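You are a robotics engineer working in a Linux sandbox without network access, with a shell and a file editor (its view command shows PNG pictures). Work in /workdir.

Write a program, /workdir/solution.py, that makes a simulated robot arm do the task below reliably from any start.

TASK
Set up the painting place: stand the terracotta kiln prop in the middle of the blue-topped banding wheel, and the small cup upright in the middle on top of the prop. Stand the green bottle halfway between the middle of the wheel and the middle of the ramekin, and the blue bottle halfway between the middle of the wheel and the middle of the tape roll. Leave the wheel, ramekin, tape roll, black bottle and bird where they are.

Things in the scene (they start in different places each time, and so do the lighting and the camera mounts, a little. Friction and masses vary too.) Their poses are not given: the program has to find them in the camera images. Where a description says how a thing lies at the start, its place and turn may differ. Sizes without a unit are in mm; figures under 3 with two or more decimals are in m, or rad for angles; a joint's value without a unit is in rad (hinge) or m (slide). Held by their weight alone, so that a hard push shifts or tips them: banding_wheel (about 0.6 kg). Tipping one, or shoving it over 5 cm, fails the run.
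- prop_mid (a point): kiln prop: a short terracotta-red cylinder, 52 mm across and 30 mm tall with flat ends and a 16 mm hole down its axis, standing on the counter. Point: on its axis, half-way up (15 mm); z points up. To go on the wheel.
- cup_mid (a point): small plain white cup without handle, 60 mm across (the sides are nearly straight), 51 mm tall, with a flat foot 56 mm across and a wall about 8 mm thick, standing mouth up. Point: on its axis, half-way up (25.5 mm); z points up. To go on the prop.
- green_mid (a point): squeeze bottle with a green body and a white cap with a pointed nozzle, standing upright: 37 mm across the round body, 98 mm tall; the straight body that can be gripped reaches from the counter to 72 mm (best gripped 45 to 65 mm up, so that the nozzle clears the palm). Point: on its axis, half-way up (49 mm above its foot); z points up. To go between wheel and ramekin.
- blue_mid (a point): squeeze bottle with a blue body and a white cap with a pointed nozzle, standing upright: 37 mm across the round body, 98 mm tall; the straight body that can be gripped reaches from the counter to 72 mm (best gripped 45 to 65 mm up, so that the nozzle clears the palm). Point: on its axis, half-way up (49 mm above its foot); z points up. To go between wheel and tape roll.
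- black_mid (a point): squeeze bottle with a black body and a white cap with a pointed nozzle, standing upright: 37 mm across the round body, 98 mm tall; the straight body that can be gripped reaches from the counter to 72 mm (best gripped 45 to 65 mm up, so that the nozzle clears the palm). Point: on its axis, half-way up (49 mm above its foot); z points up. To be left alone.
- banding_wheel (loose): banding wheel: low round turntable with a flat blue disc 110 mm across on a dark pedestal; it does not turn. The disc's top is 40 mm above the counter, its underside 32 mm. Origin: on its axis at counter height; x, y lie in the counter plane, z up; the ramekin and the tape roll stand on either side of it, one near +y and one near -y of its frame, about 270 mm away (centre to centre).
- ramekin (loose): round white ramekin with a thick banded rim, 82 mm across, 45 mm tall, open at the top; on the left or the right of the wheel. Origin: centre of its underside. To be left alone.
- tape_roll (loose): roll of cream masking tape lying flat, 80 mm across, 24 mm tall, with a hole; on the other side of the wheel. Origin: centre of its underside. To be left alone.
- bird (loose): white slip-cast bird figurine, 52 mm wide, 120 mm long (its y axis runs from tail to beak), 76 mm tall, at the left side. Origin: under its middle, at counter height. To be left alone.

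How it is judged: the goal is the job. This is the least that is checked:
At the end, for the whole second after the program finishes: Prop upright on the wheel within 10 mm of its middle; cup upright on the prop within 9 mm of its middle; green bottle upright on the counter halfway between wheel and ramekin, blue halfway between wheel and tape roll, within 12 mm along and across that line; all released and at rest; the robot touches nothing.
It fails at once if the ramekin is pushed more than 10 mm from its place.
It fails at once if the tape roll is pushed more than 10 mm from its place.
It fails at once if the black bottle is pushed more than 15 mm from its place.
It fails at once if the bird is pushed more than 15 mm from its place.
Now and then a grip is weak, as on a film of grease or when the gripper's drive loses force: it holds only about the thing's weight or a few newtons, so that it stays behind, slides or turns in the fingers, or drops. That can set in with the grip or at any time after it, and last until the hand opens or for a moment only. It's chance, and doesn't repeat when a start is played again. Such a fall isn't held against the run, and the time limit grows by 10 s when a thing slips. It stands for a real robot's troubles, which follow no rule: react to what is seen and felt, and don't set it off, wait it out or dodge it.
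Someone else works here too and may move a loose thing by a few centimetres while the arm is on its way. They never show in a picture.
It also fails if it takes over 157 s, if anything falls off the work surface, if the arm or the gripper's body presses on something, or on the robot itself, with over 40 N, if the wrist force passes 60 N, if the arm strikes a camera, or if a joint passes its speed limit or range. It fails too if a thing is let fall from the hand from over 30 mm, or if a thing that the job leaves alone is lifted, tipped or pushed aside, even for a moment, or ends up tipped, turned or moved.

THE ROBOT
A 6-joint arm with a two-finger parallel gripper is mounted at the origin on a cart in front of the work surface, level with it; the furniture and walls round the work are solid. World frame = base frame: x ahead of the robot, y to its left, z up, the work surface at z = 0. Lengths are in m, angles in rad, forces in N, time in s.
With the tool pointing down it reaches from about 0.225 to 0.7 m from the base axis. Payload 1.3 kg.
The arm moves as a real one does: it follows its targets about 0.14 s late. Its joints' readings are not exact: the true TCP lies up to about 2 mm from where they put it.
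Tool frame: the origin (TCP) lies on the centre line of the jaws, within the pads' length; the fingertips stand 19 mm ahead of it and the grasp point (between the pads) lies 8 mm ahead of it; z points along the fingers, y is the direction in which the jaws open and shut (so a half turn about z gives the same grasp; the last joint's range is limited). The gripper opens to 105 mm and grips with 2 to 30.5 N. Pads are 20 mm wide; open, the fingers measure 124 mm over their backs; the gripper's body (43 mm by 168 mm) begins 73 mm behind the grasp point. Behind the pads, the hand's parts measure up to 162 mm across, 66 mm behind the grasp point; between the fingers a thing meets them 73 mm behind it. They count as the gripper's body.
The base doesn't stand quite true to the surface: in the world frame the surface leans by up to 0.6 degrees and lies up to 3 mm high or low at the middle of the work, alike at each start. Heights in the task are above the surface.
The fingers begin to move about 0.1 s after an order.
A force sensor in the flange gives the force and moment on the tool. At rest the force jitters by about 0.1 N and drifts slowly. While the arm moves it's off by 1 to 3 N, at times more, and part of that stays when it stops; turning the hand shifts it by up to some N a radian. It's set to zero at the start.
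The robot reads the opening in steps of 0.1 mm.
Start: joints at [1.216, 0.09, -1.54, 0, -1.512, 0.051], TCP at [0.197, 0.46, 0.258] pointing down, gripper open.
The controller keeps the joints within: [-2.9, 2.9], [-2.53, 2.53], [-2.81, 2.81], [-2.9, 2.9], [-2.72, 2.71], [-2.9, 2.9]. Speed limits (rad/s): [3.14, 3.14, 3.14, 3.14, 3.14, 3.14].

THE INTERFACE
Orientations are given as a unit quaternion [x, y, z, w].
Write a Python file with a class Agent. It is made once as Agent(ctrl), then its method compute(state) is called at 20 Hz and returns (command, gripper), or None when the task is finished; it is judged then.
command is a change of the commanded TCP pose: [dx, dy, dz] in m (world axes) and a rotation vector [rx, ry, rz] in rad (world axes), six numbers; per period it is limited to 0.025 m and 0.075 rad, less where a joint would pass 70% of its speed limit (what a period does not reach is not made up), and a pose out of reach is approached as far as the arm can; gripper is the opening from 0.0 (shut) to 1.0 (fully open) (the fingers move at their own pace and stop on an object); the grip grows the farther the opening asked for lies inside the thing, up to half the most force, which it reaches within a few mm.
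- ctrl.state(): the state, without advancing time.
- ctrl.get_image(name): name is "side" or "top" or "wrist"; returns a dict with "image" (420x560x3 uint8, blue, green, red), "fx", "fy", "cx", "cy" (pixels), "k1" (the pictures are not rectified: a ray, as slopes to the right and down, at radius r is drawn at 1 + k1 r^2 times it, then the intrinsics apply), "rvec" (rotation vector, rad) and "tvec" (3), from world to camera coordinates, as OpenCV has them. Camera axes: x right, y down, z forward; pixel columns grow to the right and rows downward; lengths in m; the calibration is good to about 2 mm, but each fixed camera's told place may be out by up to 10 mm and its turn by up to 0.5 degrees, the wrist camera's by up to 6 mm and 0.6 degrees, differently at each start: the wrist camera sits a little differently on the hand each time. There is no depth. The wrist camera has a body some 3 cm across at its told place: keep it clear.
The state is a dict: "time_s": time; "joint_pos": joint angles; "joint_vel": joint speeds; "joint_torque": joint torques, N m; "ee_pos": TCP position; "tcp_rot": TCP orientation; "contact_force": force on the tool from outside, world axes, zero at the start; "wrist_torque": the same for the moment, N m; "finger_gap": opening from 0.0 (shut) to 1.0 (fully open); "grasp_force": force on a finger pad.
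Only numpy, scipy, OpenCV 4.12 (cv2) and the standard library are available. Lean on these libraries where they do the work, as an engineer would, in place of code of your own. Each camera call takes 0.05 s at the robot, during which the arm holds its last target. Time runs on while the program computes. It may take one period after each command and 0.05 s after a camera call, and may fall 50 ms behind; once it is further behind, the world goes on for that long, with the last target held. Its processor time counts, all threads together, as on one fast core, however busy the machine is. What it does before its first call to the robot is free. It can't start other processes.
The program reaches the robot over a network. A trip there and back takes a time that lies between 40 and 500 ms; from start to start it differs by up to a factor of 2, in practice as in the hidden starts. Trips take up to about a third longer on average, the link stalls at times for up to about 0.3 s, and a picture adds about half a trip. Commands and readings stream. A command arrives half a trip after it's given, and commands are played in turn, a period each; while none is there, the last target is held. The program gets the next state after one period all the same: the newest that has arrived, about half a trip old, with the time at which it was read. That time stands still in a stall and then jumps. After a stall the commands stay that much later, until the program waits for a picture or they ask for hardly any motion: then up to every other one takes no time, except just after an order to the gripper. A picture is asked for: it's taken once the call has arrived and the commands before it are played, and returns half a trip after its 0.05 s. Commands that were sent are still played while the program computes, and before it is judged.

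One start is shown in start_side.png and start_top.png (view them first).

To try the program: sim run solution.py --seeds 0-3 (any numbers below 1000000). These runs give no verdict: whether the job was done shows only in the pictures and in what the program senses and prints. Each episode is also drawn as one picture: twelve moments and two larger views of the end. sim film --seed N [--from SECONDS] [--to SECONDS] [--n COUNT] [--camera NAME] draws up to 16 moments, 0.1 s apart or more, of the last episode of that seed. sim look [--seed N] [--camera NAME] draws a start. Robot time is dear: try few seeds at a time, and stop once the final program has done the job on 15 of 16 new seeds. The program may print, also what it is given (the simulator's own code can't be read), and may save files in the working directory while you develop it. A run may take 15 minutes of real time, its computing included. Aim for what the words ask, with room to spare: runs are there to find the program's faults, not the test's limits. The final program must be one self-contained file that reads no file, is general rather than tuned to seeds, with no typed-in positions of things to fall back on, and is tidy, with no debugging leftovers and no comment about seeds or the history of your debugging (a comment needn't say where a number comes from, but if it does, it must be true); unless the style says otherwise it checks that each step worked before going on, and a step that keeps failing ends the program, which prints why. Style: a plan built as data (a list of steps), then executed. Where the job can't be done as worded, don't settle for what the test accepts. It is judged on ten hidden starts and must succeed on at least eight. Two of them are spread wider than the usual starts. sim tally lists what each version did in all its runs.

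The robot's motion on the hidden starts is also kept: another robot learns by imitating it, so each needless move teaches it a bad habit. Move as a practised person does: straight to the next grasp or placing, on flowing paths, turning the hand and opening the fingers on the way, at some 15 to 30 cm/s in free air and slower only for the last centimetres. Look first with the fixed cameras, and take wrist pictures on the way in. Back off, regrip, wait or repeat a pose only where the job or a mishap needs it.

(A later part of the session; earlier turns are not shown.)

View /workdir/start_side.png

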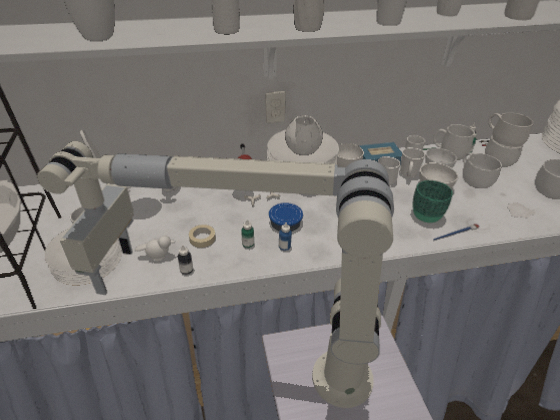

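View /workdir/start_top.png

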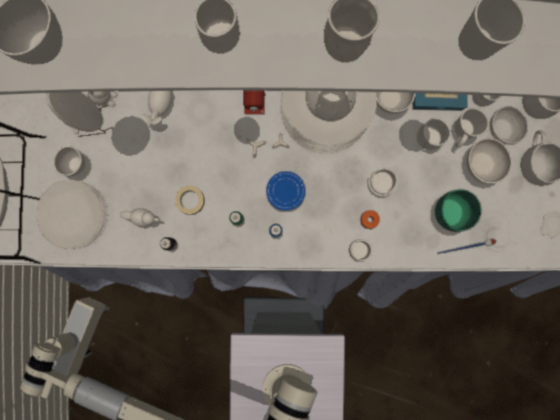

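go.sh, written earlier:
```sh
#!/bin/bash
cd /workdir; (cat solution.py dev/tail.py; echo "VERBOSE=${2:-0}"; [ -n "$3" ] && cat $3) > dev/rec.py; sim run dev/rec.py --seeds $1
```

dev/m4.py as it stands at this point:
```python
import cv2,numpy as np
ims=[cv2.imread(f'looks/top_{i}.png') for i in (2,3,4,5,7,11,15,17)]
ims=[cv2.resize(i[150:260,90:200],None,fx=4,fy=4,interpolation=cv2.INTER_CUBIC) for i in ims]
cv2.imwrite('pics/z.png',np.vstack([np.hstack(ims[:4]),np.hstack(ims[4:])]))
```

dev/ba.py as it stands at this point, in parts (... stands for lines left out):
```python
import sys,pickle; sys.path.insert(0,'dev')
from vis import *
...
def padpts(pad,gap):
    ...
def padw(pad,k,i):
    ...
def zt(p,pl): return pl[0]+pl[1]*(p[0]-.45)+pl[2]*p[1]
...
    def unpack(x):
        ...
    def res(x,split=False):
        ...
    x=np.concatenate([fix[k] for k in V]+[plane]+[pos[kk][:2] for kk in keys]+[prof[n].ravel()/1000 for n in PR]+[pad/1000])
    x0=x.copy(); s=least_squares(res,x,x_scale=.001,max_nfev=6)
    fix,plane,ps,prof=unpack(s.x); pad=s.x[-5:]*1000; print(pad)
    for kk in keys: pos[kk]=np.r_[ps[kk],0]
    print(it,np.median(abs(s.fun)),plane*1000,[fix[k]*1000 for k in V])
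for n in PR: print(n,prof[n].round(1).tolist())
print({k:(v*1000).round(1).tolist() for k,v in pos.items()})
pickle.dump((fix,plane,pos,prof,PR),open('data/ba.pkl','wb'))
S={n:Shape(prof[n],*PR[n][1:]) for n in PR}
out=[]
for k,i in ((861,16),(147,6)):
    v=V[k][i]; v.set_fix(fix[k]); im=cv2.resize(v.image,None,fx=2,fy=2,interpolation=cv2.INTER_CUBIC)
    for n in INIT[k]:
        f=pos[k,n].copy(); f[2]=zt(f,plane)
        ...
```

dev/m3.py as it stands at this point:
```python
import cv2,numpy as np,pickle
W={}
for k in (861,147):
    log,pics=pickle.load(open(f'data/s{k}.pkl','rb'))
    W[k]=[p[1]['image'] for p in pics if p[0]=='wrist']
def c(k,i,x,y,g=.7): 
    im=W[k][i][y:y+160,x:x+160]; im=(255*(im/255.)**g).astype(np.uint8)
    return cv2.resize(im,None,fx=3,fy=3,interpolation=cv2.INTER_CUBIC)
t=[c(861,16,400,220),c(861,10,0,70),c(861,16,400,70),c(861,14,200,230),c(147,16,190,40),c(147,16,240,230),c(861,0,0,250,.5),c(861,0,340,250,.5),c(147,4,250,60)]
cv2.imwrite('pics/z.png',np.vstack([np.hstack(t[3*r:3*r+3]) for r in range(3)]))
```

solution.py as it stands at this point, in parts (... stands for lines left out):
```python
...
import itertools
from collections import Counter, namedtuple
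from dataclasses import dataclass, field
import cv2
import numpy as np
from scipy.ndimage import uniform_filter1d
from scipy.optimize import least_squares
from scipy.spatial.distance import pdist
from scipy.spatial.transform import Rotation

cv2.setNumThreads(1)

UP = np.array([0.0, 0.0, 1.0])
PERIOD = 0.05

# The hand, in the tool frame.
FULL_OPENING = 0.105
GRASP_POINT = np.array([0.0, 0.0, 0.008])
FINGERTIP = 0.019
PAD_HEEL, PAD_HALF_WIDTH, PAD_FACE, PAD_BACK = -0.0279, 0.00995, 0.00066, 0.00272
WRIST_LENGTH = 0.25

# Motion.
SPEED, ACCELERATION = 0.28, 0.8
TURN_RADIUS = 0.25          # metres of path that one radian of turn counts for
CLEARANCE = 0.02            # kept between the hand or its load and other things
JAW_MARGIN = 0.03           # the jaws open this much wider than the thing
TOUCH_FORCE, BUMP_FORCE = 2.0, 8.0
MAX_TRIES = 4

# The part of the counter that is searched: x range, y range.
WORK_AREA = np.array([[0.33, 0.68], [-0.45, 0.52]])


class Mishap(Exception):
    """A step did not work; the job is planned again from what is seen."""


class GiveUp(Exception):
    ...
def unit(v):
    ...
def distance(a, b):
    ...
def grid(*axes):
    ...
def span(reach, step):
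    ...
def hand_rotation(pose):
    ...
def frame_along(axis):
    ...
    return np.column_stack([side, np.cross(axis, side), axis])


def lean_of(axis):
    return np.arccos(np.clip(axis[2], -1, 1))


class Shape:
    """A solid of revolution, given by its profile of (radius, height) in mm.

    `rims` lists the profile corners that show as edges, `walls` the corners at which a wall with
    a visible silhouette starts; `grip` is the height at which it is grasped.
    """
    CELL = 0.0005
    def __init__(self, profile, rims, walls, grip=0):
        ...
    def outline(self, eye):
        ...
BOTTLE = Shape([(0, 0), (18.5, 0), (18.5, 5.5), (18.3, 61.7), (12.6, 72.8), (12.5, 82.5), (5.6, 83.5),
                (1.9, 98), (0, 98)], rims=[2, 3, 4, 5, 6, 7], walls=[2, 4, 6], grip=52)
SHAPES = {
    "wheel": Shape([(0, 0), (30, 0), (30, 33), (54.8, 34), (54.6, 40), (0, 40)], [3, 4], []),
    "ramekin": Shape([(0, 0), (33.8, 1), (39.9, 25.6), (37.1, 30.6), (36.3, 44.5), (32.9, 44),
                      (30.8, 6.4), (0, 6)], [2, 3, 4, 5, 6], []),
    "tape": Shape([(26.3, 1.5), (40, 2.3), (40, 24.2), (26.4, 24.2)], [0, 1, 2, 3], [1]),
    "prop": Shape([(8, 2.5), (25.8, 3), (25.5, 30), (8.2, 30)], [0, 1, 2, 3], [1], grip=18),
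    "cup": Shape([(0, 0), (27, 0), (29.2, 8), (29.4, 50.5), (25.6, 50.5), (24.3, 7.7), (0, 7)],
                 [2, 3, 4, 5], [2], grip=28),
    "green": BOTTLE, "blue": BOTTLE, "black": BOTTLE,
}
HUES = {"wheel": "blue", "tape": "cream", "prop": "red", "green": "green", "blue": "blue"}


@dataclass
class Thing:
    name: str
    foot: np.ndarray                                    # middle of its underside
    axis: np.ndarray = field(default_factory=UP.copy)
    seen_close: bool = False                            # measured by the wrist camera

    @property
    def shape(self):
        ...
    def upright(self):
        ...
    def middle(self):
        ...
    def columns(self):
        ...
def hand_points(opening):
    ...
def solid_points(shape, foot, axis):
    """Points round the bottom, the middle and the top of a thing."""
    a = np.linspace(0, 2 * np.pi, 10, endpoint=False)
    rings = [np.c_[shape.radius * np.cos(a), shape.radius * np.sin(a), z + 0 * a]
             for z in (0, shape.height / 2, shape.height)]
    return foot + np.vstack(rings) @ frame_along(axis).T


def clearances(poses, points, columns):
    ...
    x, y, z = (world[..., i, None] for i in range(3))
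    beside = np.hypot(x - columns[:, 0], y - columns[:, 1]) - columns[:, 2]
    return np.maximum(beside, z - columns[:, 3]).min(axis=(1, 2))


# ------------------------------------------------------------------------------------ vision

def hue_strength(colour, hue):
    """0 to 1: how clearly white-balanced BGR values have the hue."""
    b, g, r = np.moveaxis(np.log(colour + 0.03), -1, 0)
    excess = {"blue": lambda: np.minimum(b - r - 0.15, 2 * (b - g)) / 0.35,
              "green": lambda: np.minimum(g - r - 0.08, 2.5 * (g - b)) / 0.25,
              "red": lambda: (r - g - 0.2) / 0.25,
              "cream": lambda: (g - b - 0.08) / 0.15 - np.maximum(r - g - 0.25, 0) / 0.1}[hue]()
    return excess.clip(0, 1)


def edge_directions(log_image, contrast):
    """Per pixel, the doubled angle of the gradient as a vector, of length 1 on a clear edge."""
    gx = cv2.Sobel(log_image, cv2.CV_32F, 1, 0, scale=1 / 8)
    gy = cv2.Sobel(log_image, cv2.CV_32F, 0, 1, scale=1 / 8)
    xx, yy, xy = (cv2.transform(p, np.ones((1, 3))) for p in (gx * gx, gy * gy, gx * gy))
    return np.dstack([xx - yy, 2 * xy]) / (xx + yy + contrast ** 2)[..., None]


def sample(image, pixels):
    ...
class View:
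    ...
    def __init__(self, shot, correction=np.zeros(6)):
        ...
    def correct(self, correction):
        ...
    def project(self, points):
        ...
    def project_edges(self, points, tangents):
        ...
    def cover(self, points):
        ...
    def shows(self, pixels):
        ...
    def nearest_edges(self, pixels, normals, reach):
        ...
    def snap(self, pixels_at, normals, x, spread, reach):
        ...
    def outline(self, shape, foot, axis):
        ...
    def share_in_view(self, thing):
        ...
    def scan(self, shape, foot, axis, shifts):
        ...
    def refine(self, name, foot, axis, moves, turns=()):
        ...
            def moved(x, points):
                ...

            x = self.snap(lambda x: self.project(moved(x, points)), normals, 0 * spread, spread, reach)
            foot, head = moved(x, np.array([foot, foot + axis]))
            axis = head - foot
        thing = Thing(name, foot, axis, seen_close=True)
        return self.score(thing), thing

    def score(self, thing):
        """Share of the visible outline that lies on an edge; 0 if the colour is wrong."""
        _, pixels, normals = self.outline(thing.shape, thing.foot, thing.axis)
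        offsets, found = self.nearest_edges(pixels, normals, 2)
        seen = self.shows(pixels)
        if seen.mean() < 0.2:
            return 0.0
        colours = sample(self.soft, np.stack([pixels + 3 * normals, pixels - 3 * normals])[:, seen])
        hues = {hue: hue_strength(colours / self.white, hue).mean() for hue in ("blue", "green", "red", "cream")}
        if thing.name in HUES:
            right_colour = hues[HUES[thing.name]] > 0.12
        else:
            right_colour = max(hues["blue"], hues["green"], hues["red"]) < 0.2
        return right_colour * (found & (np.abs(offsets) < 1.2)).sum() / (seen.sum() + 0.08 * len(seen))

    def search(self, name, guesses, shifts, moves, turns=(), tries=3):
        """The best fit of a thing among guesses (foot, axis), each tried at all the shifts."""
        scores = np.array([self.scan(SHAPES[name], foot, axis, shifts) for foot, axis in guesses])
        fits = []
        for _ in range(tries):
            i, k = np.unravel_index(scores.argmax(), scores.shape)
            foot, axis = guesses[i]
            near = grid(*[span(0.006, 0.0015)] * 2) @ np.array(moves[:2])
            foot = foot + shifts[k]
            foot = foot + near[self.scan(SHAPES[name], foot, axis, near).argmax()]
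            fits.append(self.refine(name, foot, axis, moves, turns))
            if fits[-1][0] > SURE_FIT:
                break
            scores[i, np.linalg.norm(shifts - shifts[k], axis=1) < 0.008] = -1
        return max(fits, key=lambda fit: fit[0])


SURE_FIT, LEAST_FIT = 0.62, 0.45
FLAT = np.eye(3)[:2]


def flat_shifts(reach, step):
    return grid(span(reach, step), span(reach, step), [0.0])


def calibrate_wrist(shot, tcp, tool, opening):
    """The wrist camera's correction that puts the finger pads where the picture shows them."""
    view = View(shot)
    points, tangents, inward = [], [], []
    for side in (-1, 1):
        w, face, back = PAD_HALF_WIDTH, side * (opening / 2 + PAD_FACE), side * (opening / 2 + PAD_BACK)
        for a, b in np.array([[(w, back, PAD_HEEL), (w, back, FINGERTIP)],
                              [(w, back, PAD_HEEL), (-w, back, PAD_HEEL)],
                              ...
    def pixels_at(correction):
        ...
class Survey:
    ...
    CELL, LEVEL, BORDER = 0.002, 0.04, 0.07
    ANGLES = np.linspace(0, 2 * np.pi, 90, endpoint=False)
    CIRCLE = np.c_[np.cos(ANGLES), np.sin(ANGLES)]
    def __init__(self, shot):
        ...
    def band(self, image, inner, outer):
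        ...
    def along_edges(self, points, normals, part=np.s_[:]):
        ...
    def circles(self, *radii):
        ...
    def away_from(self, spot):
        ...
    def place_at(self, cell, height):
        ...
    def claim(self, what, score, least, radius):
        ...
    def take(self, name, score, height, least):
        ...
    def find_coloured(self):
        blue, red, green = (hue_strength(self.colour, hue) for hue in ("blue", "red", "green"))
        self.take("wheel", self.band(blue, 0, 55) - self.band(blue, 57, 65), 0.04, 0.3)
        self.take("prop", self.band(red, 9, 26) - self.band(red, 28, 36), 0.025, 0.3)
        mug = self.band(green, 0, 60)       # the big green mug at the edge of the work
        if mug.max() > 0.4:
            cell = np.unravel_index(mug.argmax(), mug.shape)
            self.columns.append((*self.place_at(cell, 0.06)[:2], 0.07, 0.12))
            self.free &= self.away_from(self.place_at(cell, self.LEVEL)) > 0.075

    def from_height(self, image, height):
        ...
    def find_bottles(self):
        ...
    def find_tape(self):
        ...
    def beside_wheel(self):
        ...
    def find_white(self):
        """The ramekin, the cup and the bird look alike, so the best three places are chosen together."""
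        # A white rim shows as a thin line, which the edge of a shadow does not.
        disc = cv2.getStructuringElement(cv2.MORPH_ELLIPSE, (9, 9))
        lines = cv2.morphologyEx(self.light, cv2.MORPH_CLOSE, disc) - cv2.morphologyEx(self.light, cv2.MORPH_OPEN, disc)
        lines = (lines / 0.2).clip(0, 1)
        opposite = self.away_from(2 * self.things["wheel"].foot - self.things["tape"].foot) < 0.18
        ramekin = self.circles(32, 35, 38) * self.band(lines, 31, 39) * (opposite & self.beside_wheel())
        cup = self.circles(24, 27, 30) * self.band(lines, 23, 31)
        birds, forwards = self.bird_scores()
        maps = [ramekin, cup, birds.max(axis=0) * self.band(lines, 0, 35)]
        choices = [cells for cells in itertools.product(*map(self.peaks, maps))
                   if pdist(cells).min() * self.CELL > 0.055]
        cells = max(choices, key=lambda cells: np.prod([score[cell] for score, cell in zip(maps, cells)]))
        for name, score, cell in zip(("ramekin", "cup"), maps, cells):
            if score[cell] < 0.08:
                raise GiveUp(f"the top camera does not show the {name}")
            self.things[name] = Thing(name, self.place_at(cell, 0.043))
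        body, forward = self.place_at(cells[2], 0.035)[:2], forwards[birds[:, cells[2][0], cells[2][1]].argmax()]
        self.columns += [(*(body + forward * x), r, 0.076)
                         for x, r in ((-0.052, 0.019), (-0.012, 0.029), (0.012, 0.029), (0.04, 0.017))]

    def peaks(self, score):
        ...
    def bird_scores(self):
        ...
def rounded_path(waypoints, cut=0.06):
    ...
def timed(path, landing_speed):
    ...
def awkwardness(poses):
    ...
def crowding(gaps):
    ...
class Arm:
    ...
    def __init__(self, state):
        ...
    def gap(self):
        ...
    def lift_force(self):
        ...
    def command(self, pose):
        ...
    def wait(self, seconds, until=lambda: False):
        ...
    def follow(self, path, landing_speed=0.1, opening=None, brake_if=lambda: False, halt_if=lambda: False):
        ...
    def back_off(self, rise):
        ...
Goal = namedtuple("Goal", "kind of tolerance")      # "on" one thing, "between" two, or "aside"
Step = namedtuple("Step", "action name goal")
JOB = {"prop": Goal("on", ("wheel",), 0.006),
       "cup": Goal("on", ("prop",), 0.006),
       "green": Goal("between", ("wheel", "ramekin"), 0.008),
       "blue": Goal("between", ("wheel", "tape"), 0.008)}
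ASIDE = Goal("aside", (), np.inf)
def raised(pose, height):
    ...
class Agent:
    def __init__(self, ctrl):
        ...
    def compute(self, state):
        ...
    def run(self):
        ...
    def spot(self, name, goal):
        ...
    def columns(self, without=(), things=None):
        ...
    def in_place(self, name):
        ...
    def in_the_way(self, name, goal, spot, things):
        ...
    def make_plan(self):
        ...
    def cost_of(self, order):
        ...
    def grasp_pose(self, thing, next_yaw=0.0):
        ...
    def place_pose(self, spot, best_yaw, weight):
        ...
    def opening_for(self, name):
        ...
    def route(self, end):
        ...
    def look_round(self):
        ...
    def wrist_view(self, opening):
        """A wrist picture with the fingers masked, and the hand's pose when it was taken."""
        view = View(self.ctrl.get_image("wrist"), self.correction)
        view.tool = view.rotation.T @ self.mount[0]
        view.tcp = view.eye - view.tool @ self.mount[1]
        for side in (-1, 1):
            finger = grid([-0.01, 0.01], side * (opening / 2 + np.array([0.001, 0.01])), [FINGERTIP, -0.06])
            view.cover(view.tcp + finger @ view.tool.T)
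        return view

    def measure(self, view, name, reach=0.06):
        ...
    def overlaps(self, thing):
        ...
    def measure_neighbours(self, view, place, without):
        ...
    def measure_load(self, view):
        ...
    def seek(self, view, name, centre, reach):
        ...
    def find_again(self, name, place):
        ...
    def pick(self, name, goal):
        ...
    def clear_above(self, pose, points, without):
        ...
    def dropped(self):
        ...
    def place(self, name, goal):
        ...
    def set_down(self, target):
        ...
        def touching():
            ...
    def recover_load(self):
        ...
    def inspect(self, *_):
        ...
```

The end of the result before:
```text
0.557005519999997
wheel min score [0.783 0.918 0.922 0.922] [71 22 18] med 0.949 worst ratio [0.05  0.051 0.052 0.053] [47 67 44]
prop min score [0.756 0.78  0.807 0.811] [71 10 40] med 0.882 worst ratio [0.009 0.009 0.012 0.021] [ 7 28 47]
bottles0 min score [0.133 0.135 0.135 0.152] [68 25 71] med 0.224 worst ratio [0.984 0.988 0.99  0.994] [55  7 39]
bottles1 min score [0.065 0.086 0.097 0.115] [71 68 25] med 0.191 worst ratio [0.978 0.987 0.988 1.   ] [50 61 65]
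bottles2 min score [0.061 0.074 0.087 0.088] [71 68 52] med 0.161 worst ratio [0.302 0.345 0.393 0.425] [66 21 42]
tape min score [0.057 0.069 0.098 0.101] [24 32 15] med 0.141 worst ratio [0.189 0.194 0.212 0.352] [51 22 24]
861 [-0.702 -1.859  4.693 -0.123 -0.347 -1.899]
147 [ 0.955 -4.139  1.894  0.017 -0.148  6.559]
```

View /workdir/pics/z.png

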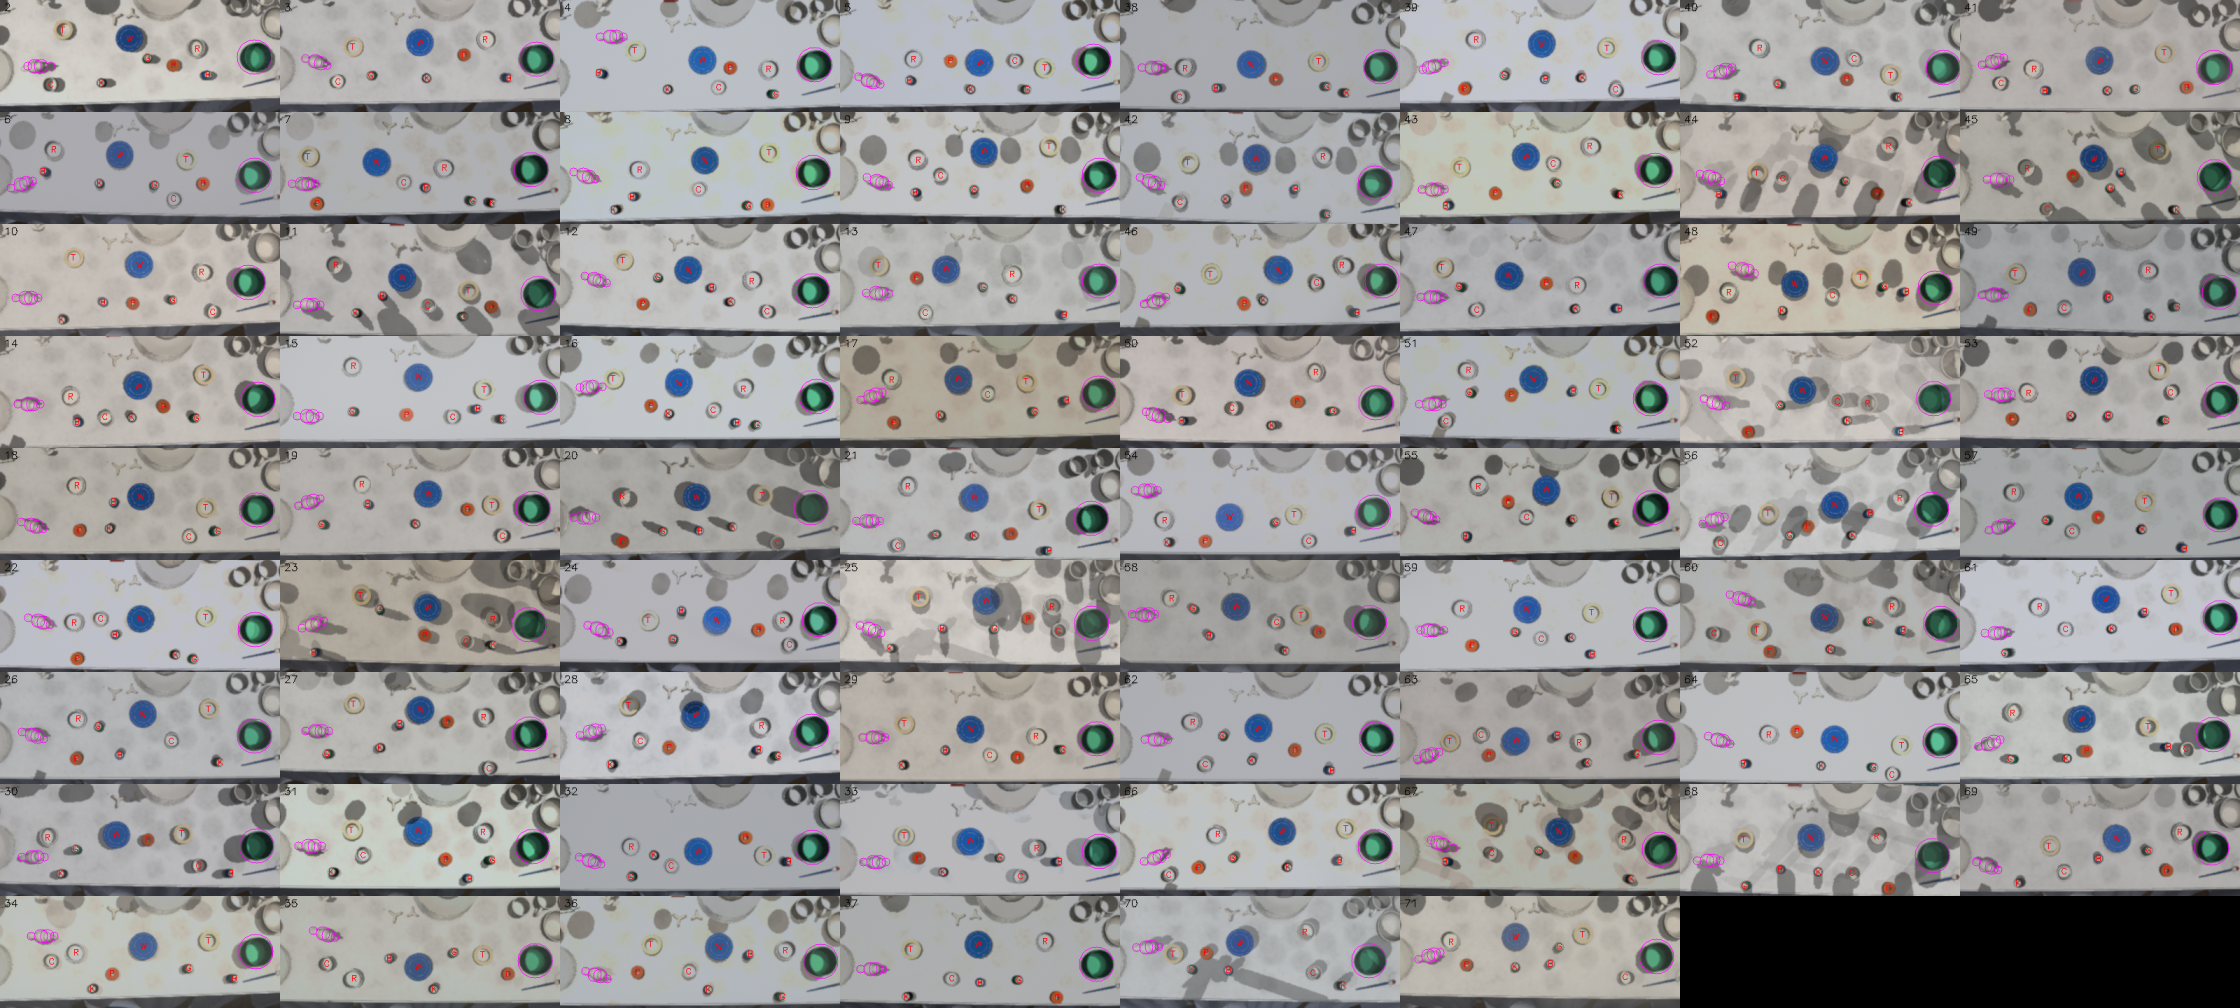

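```bash
cd /workdir; sed -i 's/((-0.052, 0.019), (-0.012, 0.029), (0.012, 0.029), (0.04, 0.017))/((-0.05, 0.02), (-0.014, 0.03), (0.014, 0.03), (0.05, 0.02))/' solution.py; dev/go.sh 4-5 1
```

```text
seed 4: ran (65.66 s, 7.56 s of it while the program computed)
  peaks (forces smoothed over 0.04 s; joint_speed as a share of its limit): {'wrist_N': 2.91, 'joint_speed': 0.58}
  printed:
      2.5    see blue True 0.81 [ 4.9 -6.4  0. ] pic 2
      0.0   4.2 pick blue [490.9 377.6  60.   36.    0. ] gap 36.0
      6.2    load [0. 0. 0.] [0. 0. 0.] False pic 3
      6.2    see wheel True 0.87 [2.6 1.6 0. ] pic 3
      6.2    see tape True 0.86 [1.7 0.6 0. ] pic 3
      7.9   down [555.6 111.3  60.   -3.2  -0. ] dz 0.8 cmd -1.0 F 2.7 grip 15.3
      8.2    see blue True 0.78 [ 0.8 -0.6  0. ] pic 4
     10.3    see prop True 0.9 [ 1.5 -1.4  0. ] pic 5
     10.3    see wheel True 0.84 [ 1.9 -0.3  0. ] pic 5
     10.3    see ramekin True 0.48 [-0.1 -7.2  0. ] pic 5
     10.3    see cup True 0.69 [ 0.3 -2.7  0. ] pic 5
      8.2  12.0 pick prop [ 499.6 -132.3   26.    21.    -0. ] gap 52.2
     13.3    load [-0.2  0.   0. ] [0. 0. 0.] False pic 6
     13.3    see wheel True 0.81 [-0.4  0.1  0. ] pic 6
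     14.7   down [533.1 -21.1  66.   12.1   0. ] dz 0.4 cmd -1.0 F 2.4 grip 15.3
     15.0    see prop True 0.9 [1.1 0.1 0. ] pic 7
     17.1    see green True 0.89 [1.8 2.1 0. ] pic 8
     17.1    see ramekin True 0.63 [ 0.7 -0.3  0. ] pic 8
     15.0  18.9 pick green [ 389.6 -294.4   60.    -4.    -0. ] gap 36.2
     20.3    load [0.3 0.  0. ] [0. 0. 0.] False pic 9
     20.3    see wheel True 0.87 [ 0.6 -0.2  0. ] pic 9
     20.3    see ramekin True 0.65 [-0.8  0.9  0. ] pic 9
     21.9   down [ 510.3 -154.4   60.    -7.4    0. ] dz 0.1 cmd -1.0 F 2.6 grip 15.2
     22.2    see green True 0.69 [1.2 0.9 0. ] pic 10
     23.8    see cup True 0.73 [-0.7 -0.1  0. ] pic 11
     23.8    see prop True 0.86 [ 0.1 -1.6  0. ] pic 11
     23.8    see green True 0.74 [-1.1 -0.6  0. ] pic 11
     22.2  25.5 pick cup [423.4 -83.   36.   -4.    0. ] gap 59.6
     26.6    load [-1.  0.  0.] [0. 0. 0.] False pic 12
     26.6    see prop True 0.9 [-0.3  0.8  0. ] pic 12
     26.6    see wheel True 0.91 [-1.  -0.2  0. ] pic 12
     26.6    see green True 0.79 [-0.6  0.1  0. ] pic 12
     28.3   down [534.8 -21.9 106.   -2.9   0. ] dz 0.2 cmd -1.3 F 2.0 grip 14.7
     28.6    see cup True 0.51 [ 1.9 -0.3  0. ] pic 13
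     29.9    see wheel True 0.93 [-0.1 -0.5  0. ] pic 14
     29.9    see ramekin True 0.63 [ 3.1 12.5  0. ] pic 14
     29.9    see tape False -1.0 [0. 0. 0.] pic 14
     29.9    see cup False 0.0 [0. 0. 0.] pic 14
     30.8    seek cup False [535.6 -22.1  70. ] [  0.   0. 100.] 0.53 pic 15
     32.5    seek cup False [535.6 -22.1  70. ] [  0.   0. 100.] 0.0 pic 16
     35.2    seek cup False [535.6 -22.1  70. ] [  0.   0. 100.] 0.31 pic 17
     39.5    seek cup True [ 404.7 -399.5   28.9] [ 73.2 -68.1  -1.3] 0.65 pic 18
     39.5    see green True 0.82 [ 1.5 -1.8  0. ] pic 18
     39.5    see ramekin True 0.79 [ -2.4 -13.3   0. ] pic 18
    inspect all: the cup was not seen on its spot
     42.4    see cup False 0.0 [0. 0. 0.] pic 19
     43.8    seek cup False [ 404.7 -399.5   28.9] [ 73.2 -68.1  -1.3] 0.0 pic 20
     45.5    seek cup True [ 407.8 -235.6   39. ] [-51.5 -85.7   0.4] 0.62 pic 21
     45.5    see green True 0.78 [0.1 0.3 0. ] pic 21
     45.5    see ramekin True 0.78 [0.3 0.6 0. ] pic 21
    pick cup: it was not where it had been seen
     48.8    see cup False 0.31 [0. 0. 0.] pic 22
     50.4    seek cup True [ 310.9 -265.1   35.7] [  1.7 100.    2.2] 0.57 pic 23
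     50.4    see ramekin True 0.61 [-1.7 -0.1  0. ] pic 23
    pick cup: it was not where it had been seen
     52.8    see cup False 0.16 [0. 0. 0.] pic 24
     54.8    seek cup True [ 309.4 -249.4   34.4] [  2.  100.    1.2] 0.72 pic 25
     54.8    see ramekin True 0.73 [ 0.7 -1.5  0. ] pic 25
    pick cup: it was not where it had been seen
     57.1    see cup False 0.17 [0. 0. 0.] pic 26
     59.2    seek cup True [ 309.2 -237.7   33.8] [  2.1 100.   -0.1] 0.7 pic 27
     59.2    see ramekin True 0.64 [-0.5  0.6  0. ] pic 27
    pick cup: it was not where it had been seen
     61.6    see cup False 0.21 [0. 0. 0.] pic 28
     63.6    seek cup True [ 309.1 -228.9   33.7] [  2.1 100.   -1.1] 0.72 pic 29
     63.6    see ramekin True 0.67 [ 0.2 -0.5  0. ] pic 29
    pick cup: it was not where it had been seen
    Stopped: pick cup keeps failing: it was not where it had been seen.
    log 48861 cpu [0.56, 0.09, 0.12, 0.08, 0.1, 0.06, 0.08, 0.12, 1.1, 1.67, 2.35, 1.33, 0.06, 0.74, 1.64, 0.06, 0.76, 0.08, 0.6, 0.64, 0.08, 0.64]
    final {'prop': [1.3, 0.2, 0.0], 'cup': [-224.6, -207.0, -36.3], 'green': [1.8, 0.1, 0.0], 'blue': [0.3, 0.0, 0.0]}
seed 5: ran (33.55 s, 0.19 s of it while the program computed)
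  peaks (forces smoothed over 0.04 s; joint_speed as a share of its limit): {'wrist_N': 4.37, 'joint_speed': 0.22}
  printed:
      3.0    see prop True 0.93 [ 2.1 -0.7  0. ] pic 2
      3.0    see wheel True 0.85 [-2.2 -2.5  0. ] pic 2
      0.0   4.8 pick prop [513.2 113.9  26.   36.    0. ] gap 51.9
      6.1    load [-0.6  0.   0. ] [0. 0. 0.] False pic 3
      6.1    see wheel True 0.88 [1.4 0.1 0. ] pic 3
      6.1    see cup True 0.66 [  0.7 -10.3   0. ] pic 3
      7.6   down [503.9  -2.9  66.   17.1  -0. ] dz 0.7 cmd -1.0 F 3.5 grip 15.3
      7.9    see prop True 0.93 [ 1.2 -0.   0. ] pic 4
      9.5    see cup True 0.74 [ 1.2 -0.5  0. ] pic 5
      9.5    see tape True 0.88 [-1.1  2.1  0. ] pic 5
      7.9  11.2 pick cup [ 508.6 -150.4   36.     1.    -0. ] gap 59.5
     12.5    load [-0.1  0.   0. ] [0. 0. 0.] False pic 6
     12.5    see prop True 0.92 [ 0.2 -0.9  0. ] pic 6
     12.5    see wheel True 0.89 [ 0.1 -0.8  0. ] pic 6
     14.1   down [504.8  -4.  106.    2.1  -0. ] dz 0.5 cmd -1.0 F 2.7 grip 15.2
     14.4    see cup True 0.54 [ 1. -0.  0.] pic 7
     16.2    see green True 0.84 [ 1.  -1.9  0. ] pic 8
     16.2    see tape True 0.92 [ 0.1 -1.2  0. ] pic 8
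     14.4  18.0 pick green [ 392.1 -184.    60.    -9.    -0. ] gap 36.3
     20.3    load [0.1 0.  0. ] [0. 0. 0.] False pic 9
     20.3    see wheel True 0.79 [-1.5  0.4  0. ] pic 9
     20.3    see ramekin True 0.67 [0.5 6.3 0. ] pic 9
     20.3    see prop False 0.44 [0. 0. 0.] pic 9
     20.3    see black False 0.42 [0. 0. 0.] pic 9
     22.1   down [513.8 130.7  60.   -2.7  -0. ] dz -0.0 cmd -1.2 F 2.2 grip 15.2
     22.4    see green True 0.77 [0.3 0.2 0. ] pic 10
     24.0    see blue True 0.8 [-0.3  2.4  0. ] pic 11
     24.0    see ramekin True 0.7 [-1.8 -0.3  0. ] pic 11
     22.4  25.8 pick blue [437.6 274.2  60.    6.   -0. ] gap 36.0
     28.3    load [-0.3  0.   0. ] [0. 0. 0.] False pic 12
     28.3    see wheel True 0.81 [ 2.5 -0.1  0. ] pic 12
     28.3    see tape True 0.93 [-0.3  0.9  0. ] pic 12
     28.3    see prop True 0.49 [ 1.3 -1.   0. ] pic 12
     29.9   down [ 490.1 -136.4   60.    -3.6   -0. ] dz 0.8 cmd -1.0 F 2.1 grip 15.3
     30.2    see blue True 0.64 [ 0.6 -0.5  0. ] pic 13
     31.9    see wheel True 0.9 [-0.7 -1.1  0. ] pic 14
     31.9    see ramekin False -1.0 [0. 0. 0.] pic 14
     31.9    see tape True 0.81 [-0.9 -1.2  0. ] pic 14
     31.9    see cup True 0.78 [-0.2 -1.3  0. ] pic 14
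     31.9    see green True 0.84 [ 1.5 -1.8  0. ] pic 14
     31.9    see blue True 0.76 [-1.6 -1.3  0. ] pic 14
    The painting place is set up.
    log 21147 cpu [0.63, 0.06, 0.15, 0.07, 0.11, 0.11]
    final {'prop': [2.3, -0.5, 0.0], 'cup': [-0.5, -0.3, 0.0], 'green': [1.8, -0.9, 0.0], 'blue': [-0.3, -0.7, 0.0]}
seed 4 drawn, picture: /workdir/pics/film_6_4.png
seed 5 drawn, picture: /workdir/pics/film_6_5.png
2 run
```

```bash
cd /workdir; cat > dev/show.py <<'E'
import sys,pickle; sys.path.insert(0,'.')
import solution as S, numpy as np, cv2
from scipy.spatial.transform import Rotation as R
def load(k):
    log,pics=pickle.load(open(f'data/r{k}.pkl','rb')); st=log[0][0]
    return log,pics,S.calibrate_wrist(pics[1][1],st['ee_pos'],R.from_quat(st['tcp_rot']).as_matrix(),.105)
if __name__=='__main__':
    out=[]
    for a in sys.argv[1:]:
        k,ids=a.split(':'); log,pics,c=load(k)
        for i in map(int,ids.split(',')):
            v=S.View(pics[i][1],c if pics[i][0]=='wrist' else np.zeros(6)); im=(255*(pics[i][1]['image']/255.)**.8).astype(np.uint8)
            for n,(f,ax) in pics[min(i+1,len(pics)-1)][3].items():
                for u in v.outline(S.SHAPES[n],f,ax)[1]:
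                    if 0<=u[0]<559 and 0<=u[1]<419: im[int(u[1]+.5),int(u[0]+.5)]=(0,0,255)
            cv2.putText(im,f'{k}:{i}',(5,15),0,.5,(0,255,255),1); out.append(im)
    while len(out)%3: out.append(out[0]*0)
    cv2.imwrite('pics/z.png',np.vstack([np.hstack(out[i:i+3]) for i in range(0,len(out),3)]))
E
python3 dev/show.py 48861:5,9,12,13,14,18 21147:9,6,4
```

View /workdir/pics/z.png

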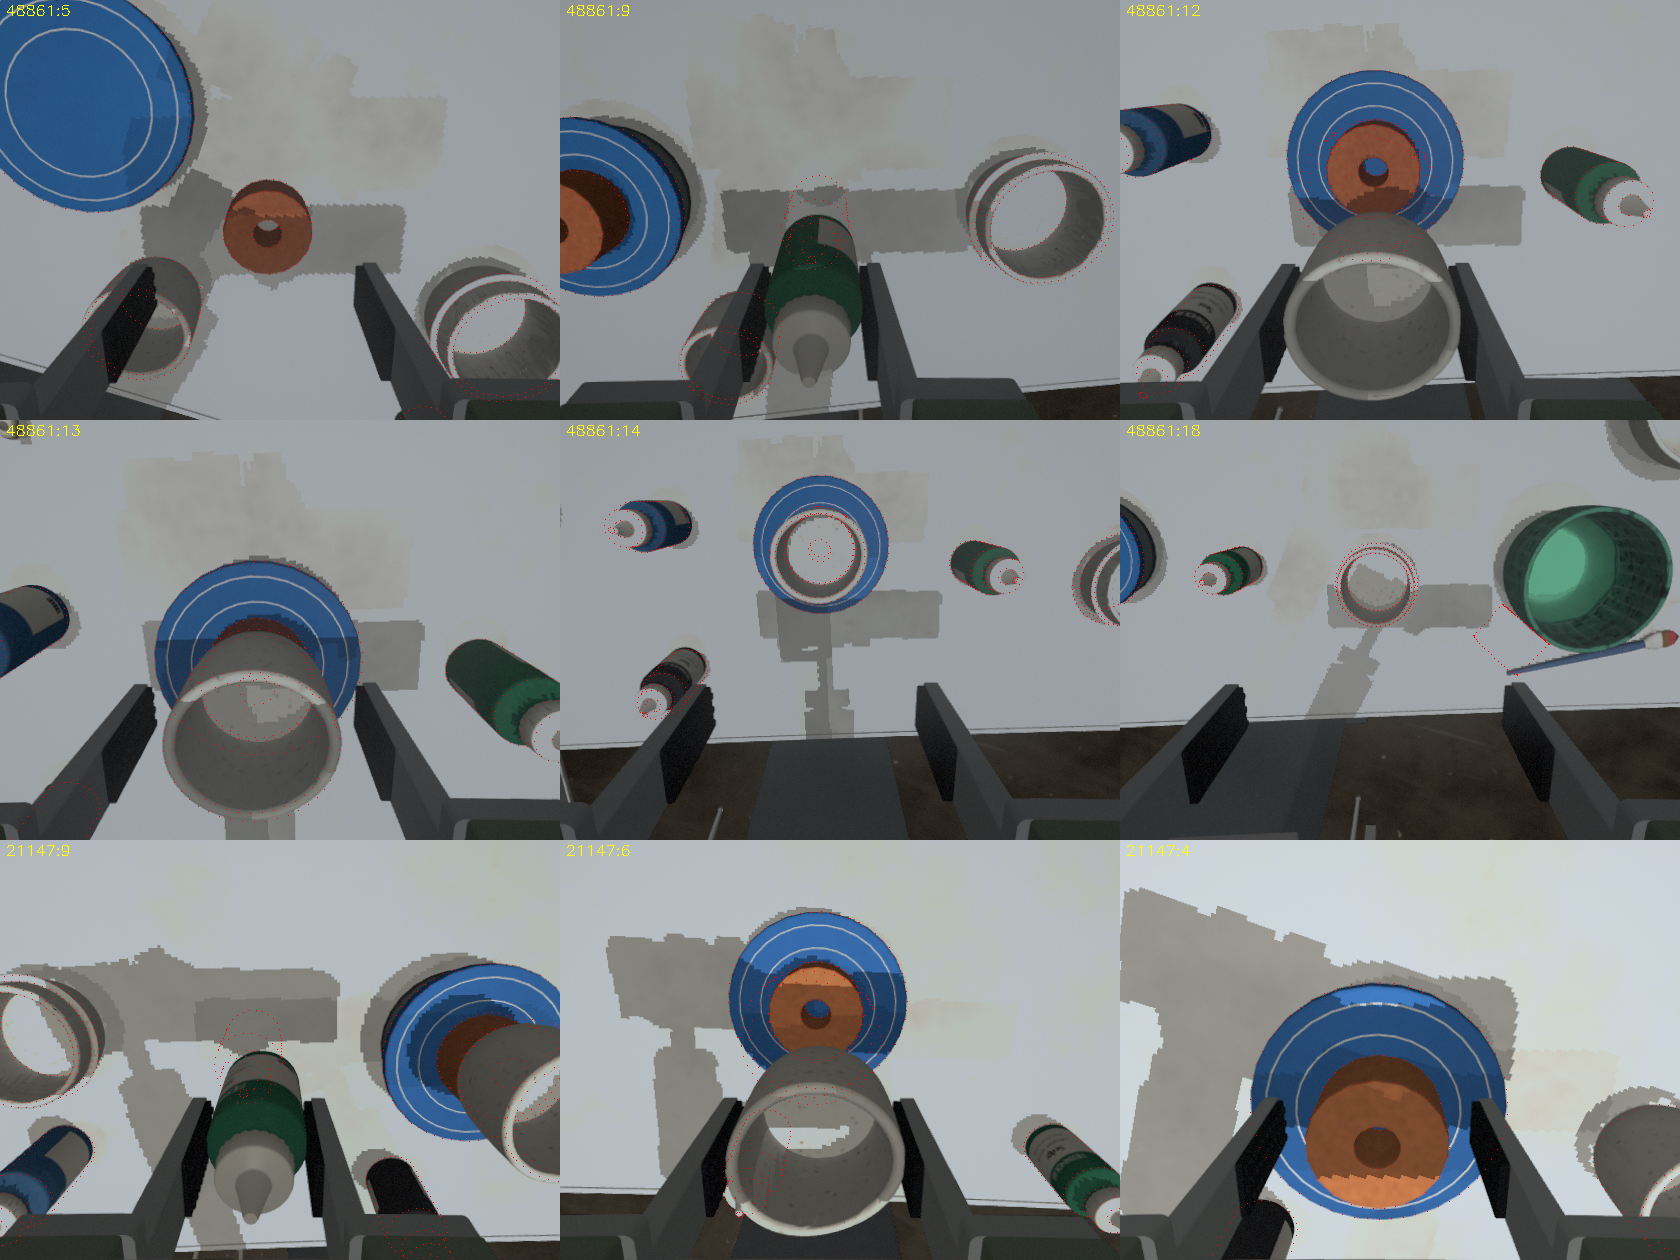

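```bash
cd /workdir; python3 - <<'E'
s=open('solution.py').read()
def rep(a,b,cnt=1):
    global s
    assert s.count(a)>=1,a
    s=s.replace(a,b)
a=s.index('class Shape:'); b=s.index('@dataclass\nclass Thing')
s=s[:a]+'''def ring(radius, height, count):
    a = np.linspace(0, 2 * np.pi, count, endpoint=False)
    return np.c_[radius * np.cos(a), radius * np.sin(a), np.full(count, height)]


class Shape:
    """A solid of revolution, given by its profile of (radius, height) in mm.

    `rims` lists the profile corners that show as edges. `walls` and `paint` list, by their first
    corner, the faces that have a silhouette and those that show the thing's colour. `grip` is
    the height at which it is grasped.
    """
    CELL = 0.0005

    def __init__(self, profile, rims, walls, paint, grip=0):
        self.profile = np.array(profile) / 1000
        self.radius, self.height = self.profile.max(axis=0)
        self.walls, self.grip = walls, grip / 1000
        self.rim_points = np.vstack([ring(r, z, int(np.clip(r * 1500, 8, 60))) for r, z in self.profile[rims]])
        self.rim_tangents = unit(np.cross(UP, self.rim_points))
        self.paint_points = np.vstack([ring(r, z, 16) for i in paint
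                                       for r, z in np.linspace(*self.profile[i:i + 2], 4)[1:3]])
        section = np.zeros((220, 130), np.uint8)
        corners = np.round(self.profile / self.CELL + (0, 4)).astype(np.int32)
        self.section = cv2.erode(cv2.fillPoly(section, [corners], 1), np.ones((3, 3), np.uint8))

    def visible(self, points, eye):
        """Which of the points the solid does not hide from `eye`, all in its own frame."""
        rays = points[:, None] + unit(eye - points)[:, None] * np.arange(0.002, 0.09, 0.002)[:, None]
        column = (np.hypot(rays[..., 0], rays[..., 1]) / self.CELL + 0.5).clip(0, 129).astype(int)
        row = (rays[..., 2] / self.CELL + 4.5).clip(0, 219).astype(int)
        return ~self.section[row, column].any(axis=1)

    def outline(self, eye):
        """Points and tangents of the edges seen from `eye`, all in the solid's own frame."""
        points, tangents = [self.rim_points], [self.rim_tangents]
        for i in self.walls:
            (r0, z0), (r1, z1) = self.profile[i:i + 2]
            cosine = (r0 + (r1 - r0) / (z1 - z0) * (eye[2] - z0)) / (np.hypot(*eye[:2]) + 1e-9)
            if abs(cosine) > 0.95:
                continue
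            along = np.linspace(0.1, 0.9, max(2, int((z1 - z0) / 0.006)))[:, None]
            for a in np.arctan2(eye[1], eye[0]) + np.arccos(cosine) * np.array([-1, 1]):
                low = np.array([r0 * np.cos(a), r0 * np.sin(a), z0])
                high = np.array([r1 * np.cos(a), r1 * np.sin(a), z1])
                points.append(low + along * (high - low))
                tangents.append(np.tile(unit(high - low), (len(along), 1)))
        points, tangents = np.vstack(points), np.vstack(tangents)
        seen = self.visible(points, eye)
        return points[seen], tangents[seen]


BOTTLE = Shape([(0, 0), (18.5, 0), (18.5, 5.5), (18.3, 61.7), (12.6, 72.8), (12.5, 82.5), (5.6, 83.5), (1.9, 98),
                (0, 98)], rims=[2, 3, 4, 5, 6, 7], walls=[2, 4, 6], paint=[2, 3], grip=52)
SHAPES = {
    "wheel": Shape([(0, 0), (30, 0), (30, 33), (54.8, 34), (54.6, 40), (0, 40)], rims=[3, 4], walls=[], paint=[4]),
    "ramekin": Shape([(0, 0), (33.8, 1), (39.9, 25.6), (37.1, 30.6), (36.3, 44.5), (32.9, 44), (30.8, 6.4), (0, 6)],
                     rims=[2, 3, 4, 5, 6], walls=[], paint=[3, 5, 6]),
    "tape": Shape([(26.3, 1.5), (40, 2.3), (40, 24.2), (26.4, 24.2)], rims=[0, 1, 2, 3], walls=[1], paint=[2]),
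    "prop": Shape([(8, 2.5), (25.8, 3), (25.5, 30), (8.2, 30)], rims=[0, 1, 2, 3], walls=[1], paint=[1, 2], grip=18),
    "cup": Shape([(0, 0), (27, 0), (29.2, 8), (29.4, 50.5), (25.6, 50.5), (24.3, 7.7), (0, 7)],
                 rims=[2, 3, 4, 5], walls=[2], paint=[2, 4, 5], grip=28),
    "green": BOTTLE, "blue": BOTTLE, "black": BOTTLE,
}
HUES = {"wheel": "blue", "prop": "red", "green": "green", "blue": "blue"}


'''+s[b:]
rep('''    a = np.linspace(0, 2 * np.pi, 10, endpoint=False)
    rings = [np.c_[shape.radius * np.cos(a), shape.radius * np.sin(a), z + 0 * a]
             for z in (0, shape.height / 2, shape.height)]
''','''    rings = [ring(shape.radius, z, 10) for z in (0, shape.height / 2, shape.height)]
''')
a=s.index('def hue_strength'); b=s.index('def edge_directions')
s=s[:a]+'''def hue_strengths(colour):
    """For blue, green and red, from 0 to 1: how clearly white-balanced BGR values have that hue."""
    b, g, r = np.moveaxis(np.log(colour + 0.03), -1, 0)
    return {"blue": (np.minimum(b - r - 0.15, 2 * (b - g)) / 0.35).clip(0, 1),
            "green": (np.minimum(g - r - 0.08, 2.5 * (g - b)) / 0.25).clip(0, 1),
            "red": ((r - g - 0.2) / 0.25).clip(0, 1)}


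'''+s[b:]
rep('''blue, red, green = (hue_strength(self.colour, hue) for hue in ("blue", "red", "green"))''','''blue, green, red = hue_strengths(self.colour).values()''')
a=s.index('    def score(self, thing):'); b=s.index('def flat_shifts')
s=s[:a]+'''    def score(self, thing):
        """Share of the visible outline that lies on an edge; 0 if the colour is wrong."""
        _, pixels, normals = self.outline(thing.shape, thing.foot, thing.axis)
        seen = self.shows(pixels)
        if seen.mean() < 0.2 or not self.colour_fits(thing):
            return 0.0
        tolerance = max(1.2, 0.0007 * self.focal[0] / np.linalg.norm(thing.middle - self.eye))
        offsets, found = self.nearest_edges(pixels, normals, round(tolerance + 1))
        # A true edge also runs the same way as the outline.
        along = normals[:, ::-1] * (-1, 1)
        on_edge = pixels + normals * offsets[:, None]
        a, b, c, d = sample(self.soft, on_edge + np.stack([normals, -normals, along, -along]))
        aligned = np.linalg.norm(c - d, axis=1) < 0.6 * np.linalg.norm(a - b, axis=1)
        return (found & aligned & (np.abs(offsets) < tolerance)).sum() / (seen.sum() + 0.08 * len(seen))

    def colour_fits(self, thing):
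        frame, points = frame_along(thing.axis), thing.shape.paint_points
        points = points[thing.shape.visible(points, (self.eye - thing.foot) @ frame)]
        pixels = self.project(thing.foot + points @ frame.T)
        pixels = pixels[self.shows(pixels)]
        if len(pixels) < 3:
            return False
        colours = sample(self.soft, pixels[None])[0] / self.white
        hues = {hue: strength.mean() for hue, strength in hue_strengths(colours).items()}
        if thing.name in HUES:
            return hues[HUES[thing.name]] > 0.25
        return max(hues.values()) < 0.25 and (thing.name == "black") == (np.percentile(colours, 25) < 0.2)

    def search(self, name, guesses, shifts, moves, turns=(), tries=4):
        """The best fit of a thing among guesses (foot, axis), each tried at all the shifts."""
        shape = SHAPES[name]
        scores = np.array([self.scan(shape, foot, axis, shifts) for foot, axis in guesses])
        near = grid(*[span(0.003, 0.001)] * 2) @ np.array(moves[:2])
        fits = [self.refine(name, *guesses[0], moves, turns)]
        while len(fits) <= tries and max(score for score, _ in fits) < SURE_FIT:
            i, k = np.unravel_index(scores.argmax(), scores.shape)
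            foot, axis = guesses[i][0] + shifts[k], guesses[i][1]
            fits.append(self.refine(name, foot + near[self.scan(shape, foot, axis, near).argmax()], axis, moves, turns))
            scores[i, np.linalg.norm(shifts - shifts[k], axis=1) < 0.005] = -1
        return max(fits, key=lambda fit: fit[0])


'''+s[b:]
rep("MAX_TRIES = 4\n","MAX_TRIES = 4\n\n# Share of an outline that must lie on edges: to look no further, and to be believed at all.\nSURE_FIT, LEAST_FIT = 0.72, 0.45\n")
rep("PERIOD = 0.05\n","FLAT = np.eye(3)[:2]\nPERIOD = 0.05\n")
rep('''            view.cover(view.tcp + finger @ view.tool.T)
''','''            carriage = grid([-0.02, 0.015], side * (opening / 2 + np.array([0, 0.04])), [-0.058, -0.08])
            view.cover(view.tcp + finger @ view.tool.T)
            view.cover(view.tcp + carriage @ view.tool.T)
''')
open('solution.py','w').write(s)
E
cat > dev/t_meas.py <<'E'
import sys,pickle,time; sys.path.insert(0,'.'); sys.path.insert(0,'dev')
import solution as S, numpy as np, cv2
from scipy.spatial.transform import Rotation as R
np.set_printoptions(precision=2,suppress=True,linewidth=170)
fix,plane,pos,prof,PR=pickle.load(open('data/ba.pkl','rb'))
rng=np.random.default_rng(0); res={}; T=[]
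for k in (861,147):
    log,pics=pickle.load(open(f'data/s{k}.pkl','rb')); st=log[0][0]; tool=R.from_quat(st['tcp_rot']).as_matrix()
    class C:
        def get_image(s,n): return s.shot
    a=S.Agent(C()); a.correction=S.calibrate_wrist(pics[2][1],st['ee_pos'],tool,.105); v=S.View(pics[2][1],a.correction); a.mount=v.rotation@tool,(v.eye-st['ee_pos'])@tool
    for i,p in enumerate(pics[3:23]):
        a.ctrl.shot=p[1]; v=a.wrist_view(.105)
        for (kk,n),f in pos.items():
            if kk!=k: continue
            sh=v.share_in_view(S.Thing(n,f))
            if sh<.3: continue
            for r in range(3):
                g=f+np.r_[rng.uniform(-1,1,2)*(.012 if r==0 else .04),0]; t=time.process_time()
                sc,th=v.search(n,[(g,S.UP)],S.flat_shifts(.06,.003),S.FLAT); T.append(time.process_time()-t)
                e=S.distance(th.foot,f)*1000; res.setdefault(n,[]).append((sc,e,sh,i%2))
                if e>3 or sc<.5: print(k,i,n,'share %.2f score %.2f err %.1f true %.2f'%(sh,sc,e,v.refine(n,f,S.UP,S.FLAT)[0]))
for n,r in res.items():
    r=np.array(r); print(n,len(r),'score',np.percentile(r[:,0],[5,50]),'err moving',np.percentile(r[r[:,3]==0,1],[50,90]),'still',np.percentile(r[r[:,3]==1,1],[50,90]))
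print(np.mean(T))
E
OMP_NUM_THREADS=1 python3 dev/t_meas.py
```

```text
147 3 ramekin share 0.56 score 0.47 err 4.2 true 0.59
147 7 ramekin share 0.44 score 0.52 err 4.5 true 0.65
147 18 cup share 0.87 score 0.77 err 3.0 true 0.77
147 19 cup share 0.95 score 0.72 err 3.1 true 0.71
147 19 cup share 0.95 score 0.73 err 3.1 true 0.71
147 19 cup share 0.95 score 0.73 err 3.0 true 0.71
black 54 score [0.63 0.74] err moving [1.13 1.36] still [1.11 1.37]
blue 36 score [0.55 0.75] err moving [0.7  1.98] still [0.72 2.01]
tape 42 score [0.73 0.89] err moving [0.91 1.38] still [0.94 1.24]
wheel 72 score [0.77 0.83] err moving [1.24 1.64] still [1.19 1.56]
prop 60 score [0.86 0.91] err moving [1.21 1.69] still [1.19 1.69]
cup 60 score [0.65 0.75] err moving [0.92 1.87] still [0.86 1.91]
ramekin 45 score [0.53 0.69] err moving [0.69 1.7 ] still [0.87 1.83]
green 48 score [0.69 0.81] err moving [0.9  1.45] still [0.89 1.52]
0.033682585988009564
```

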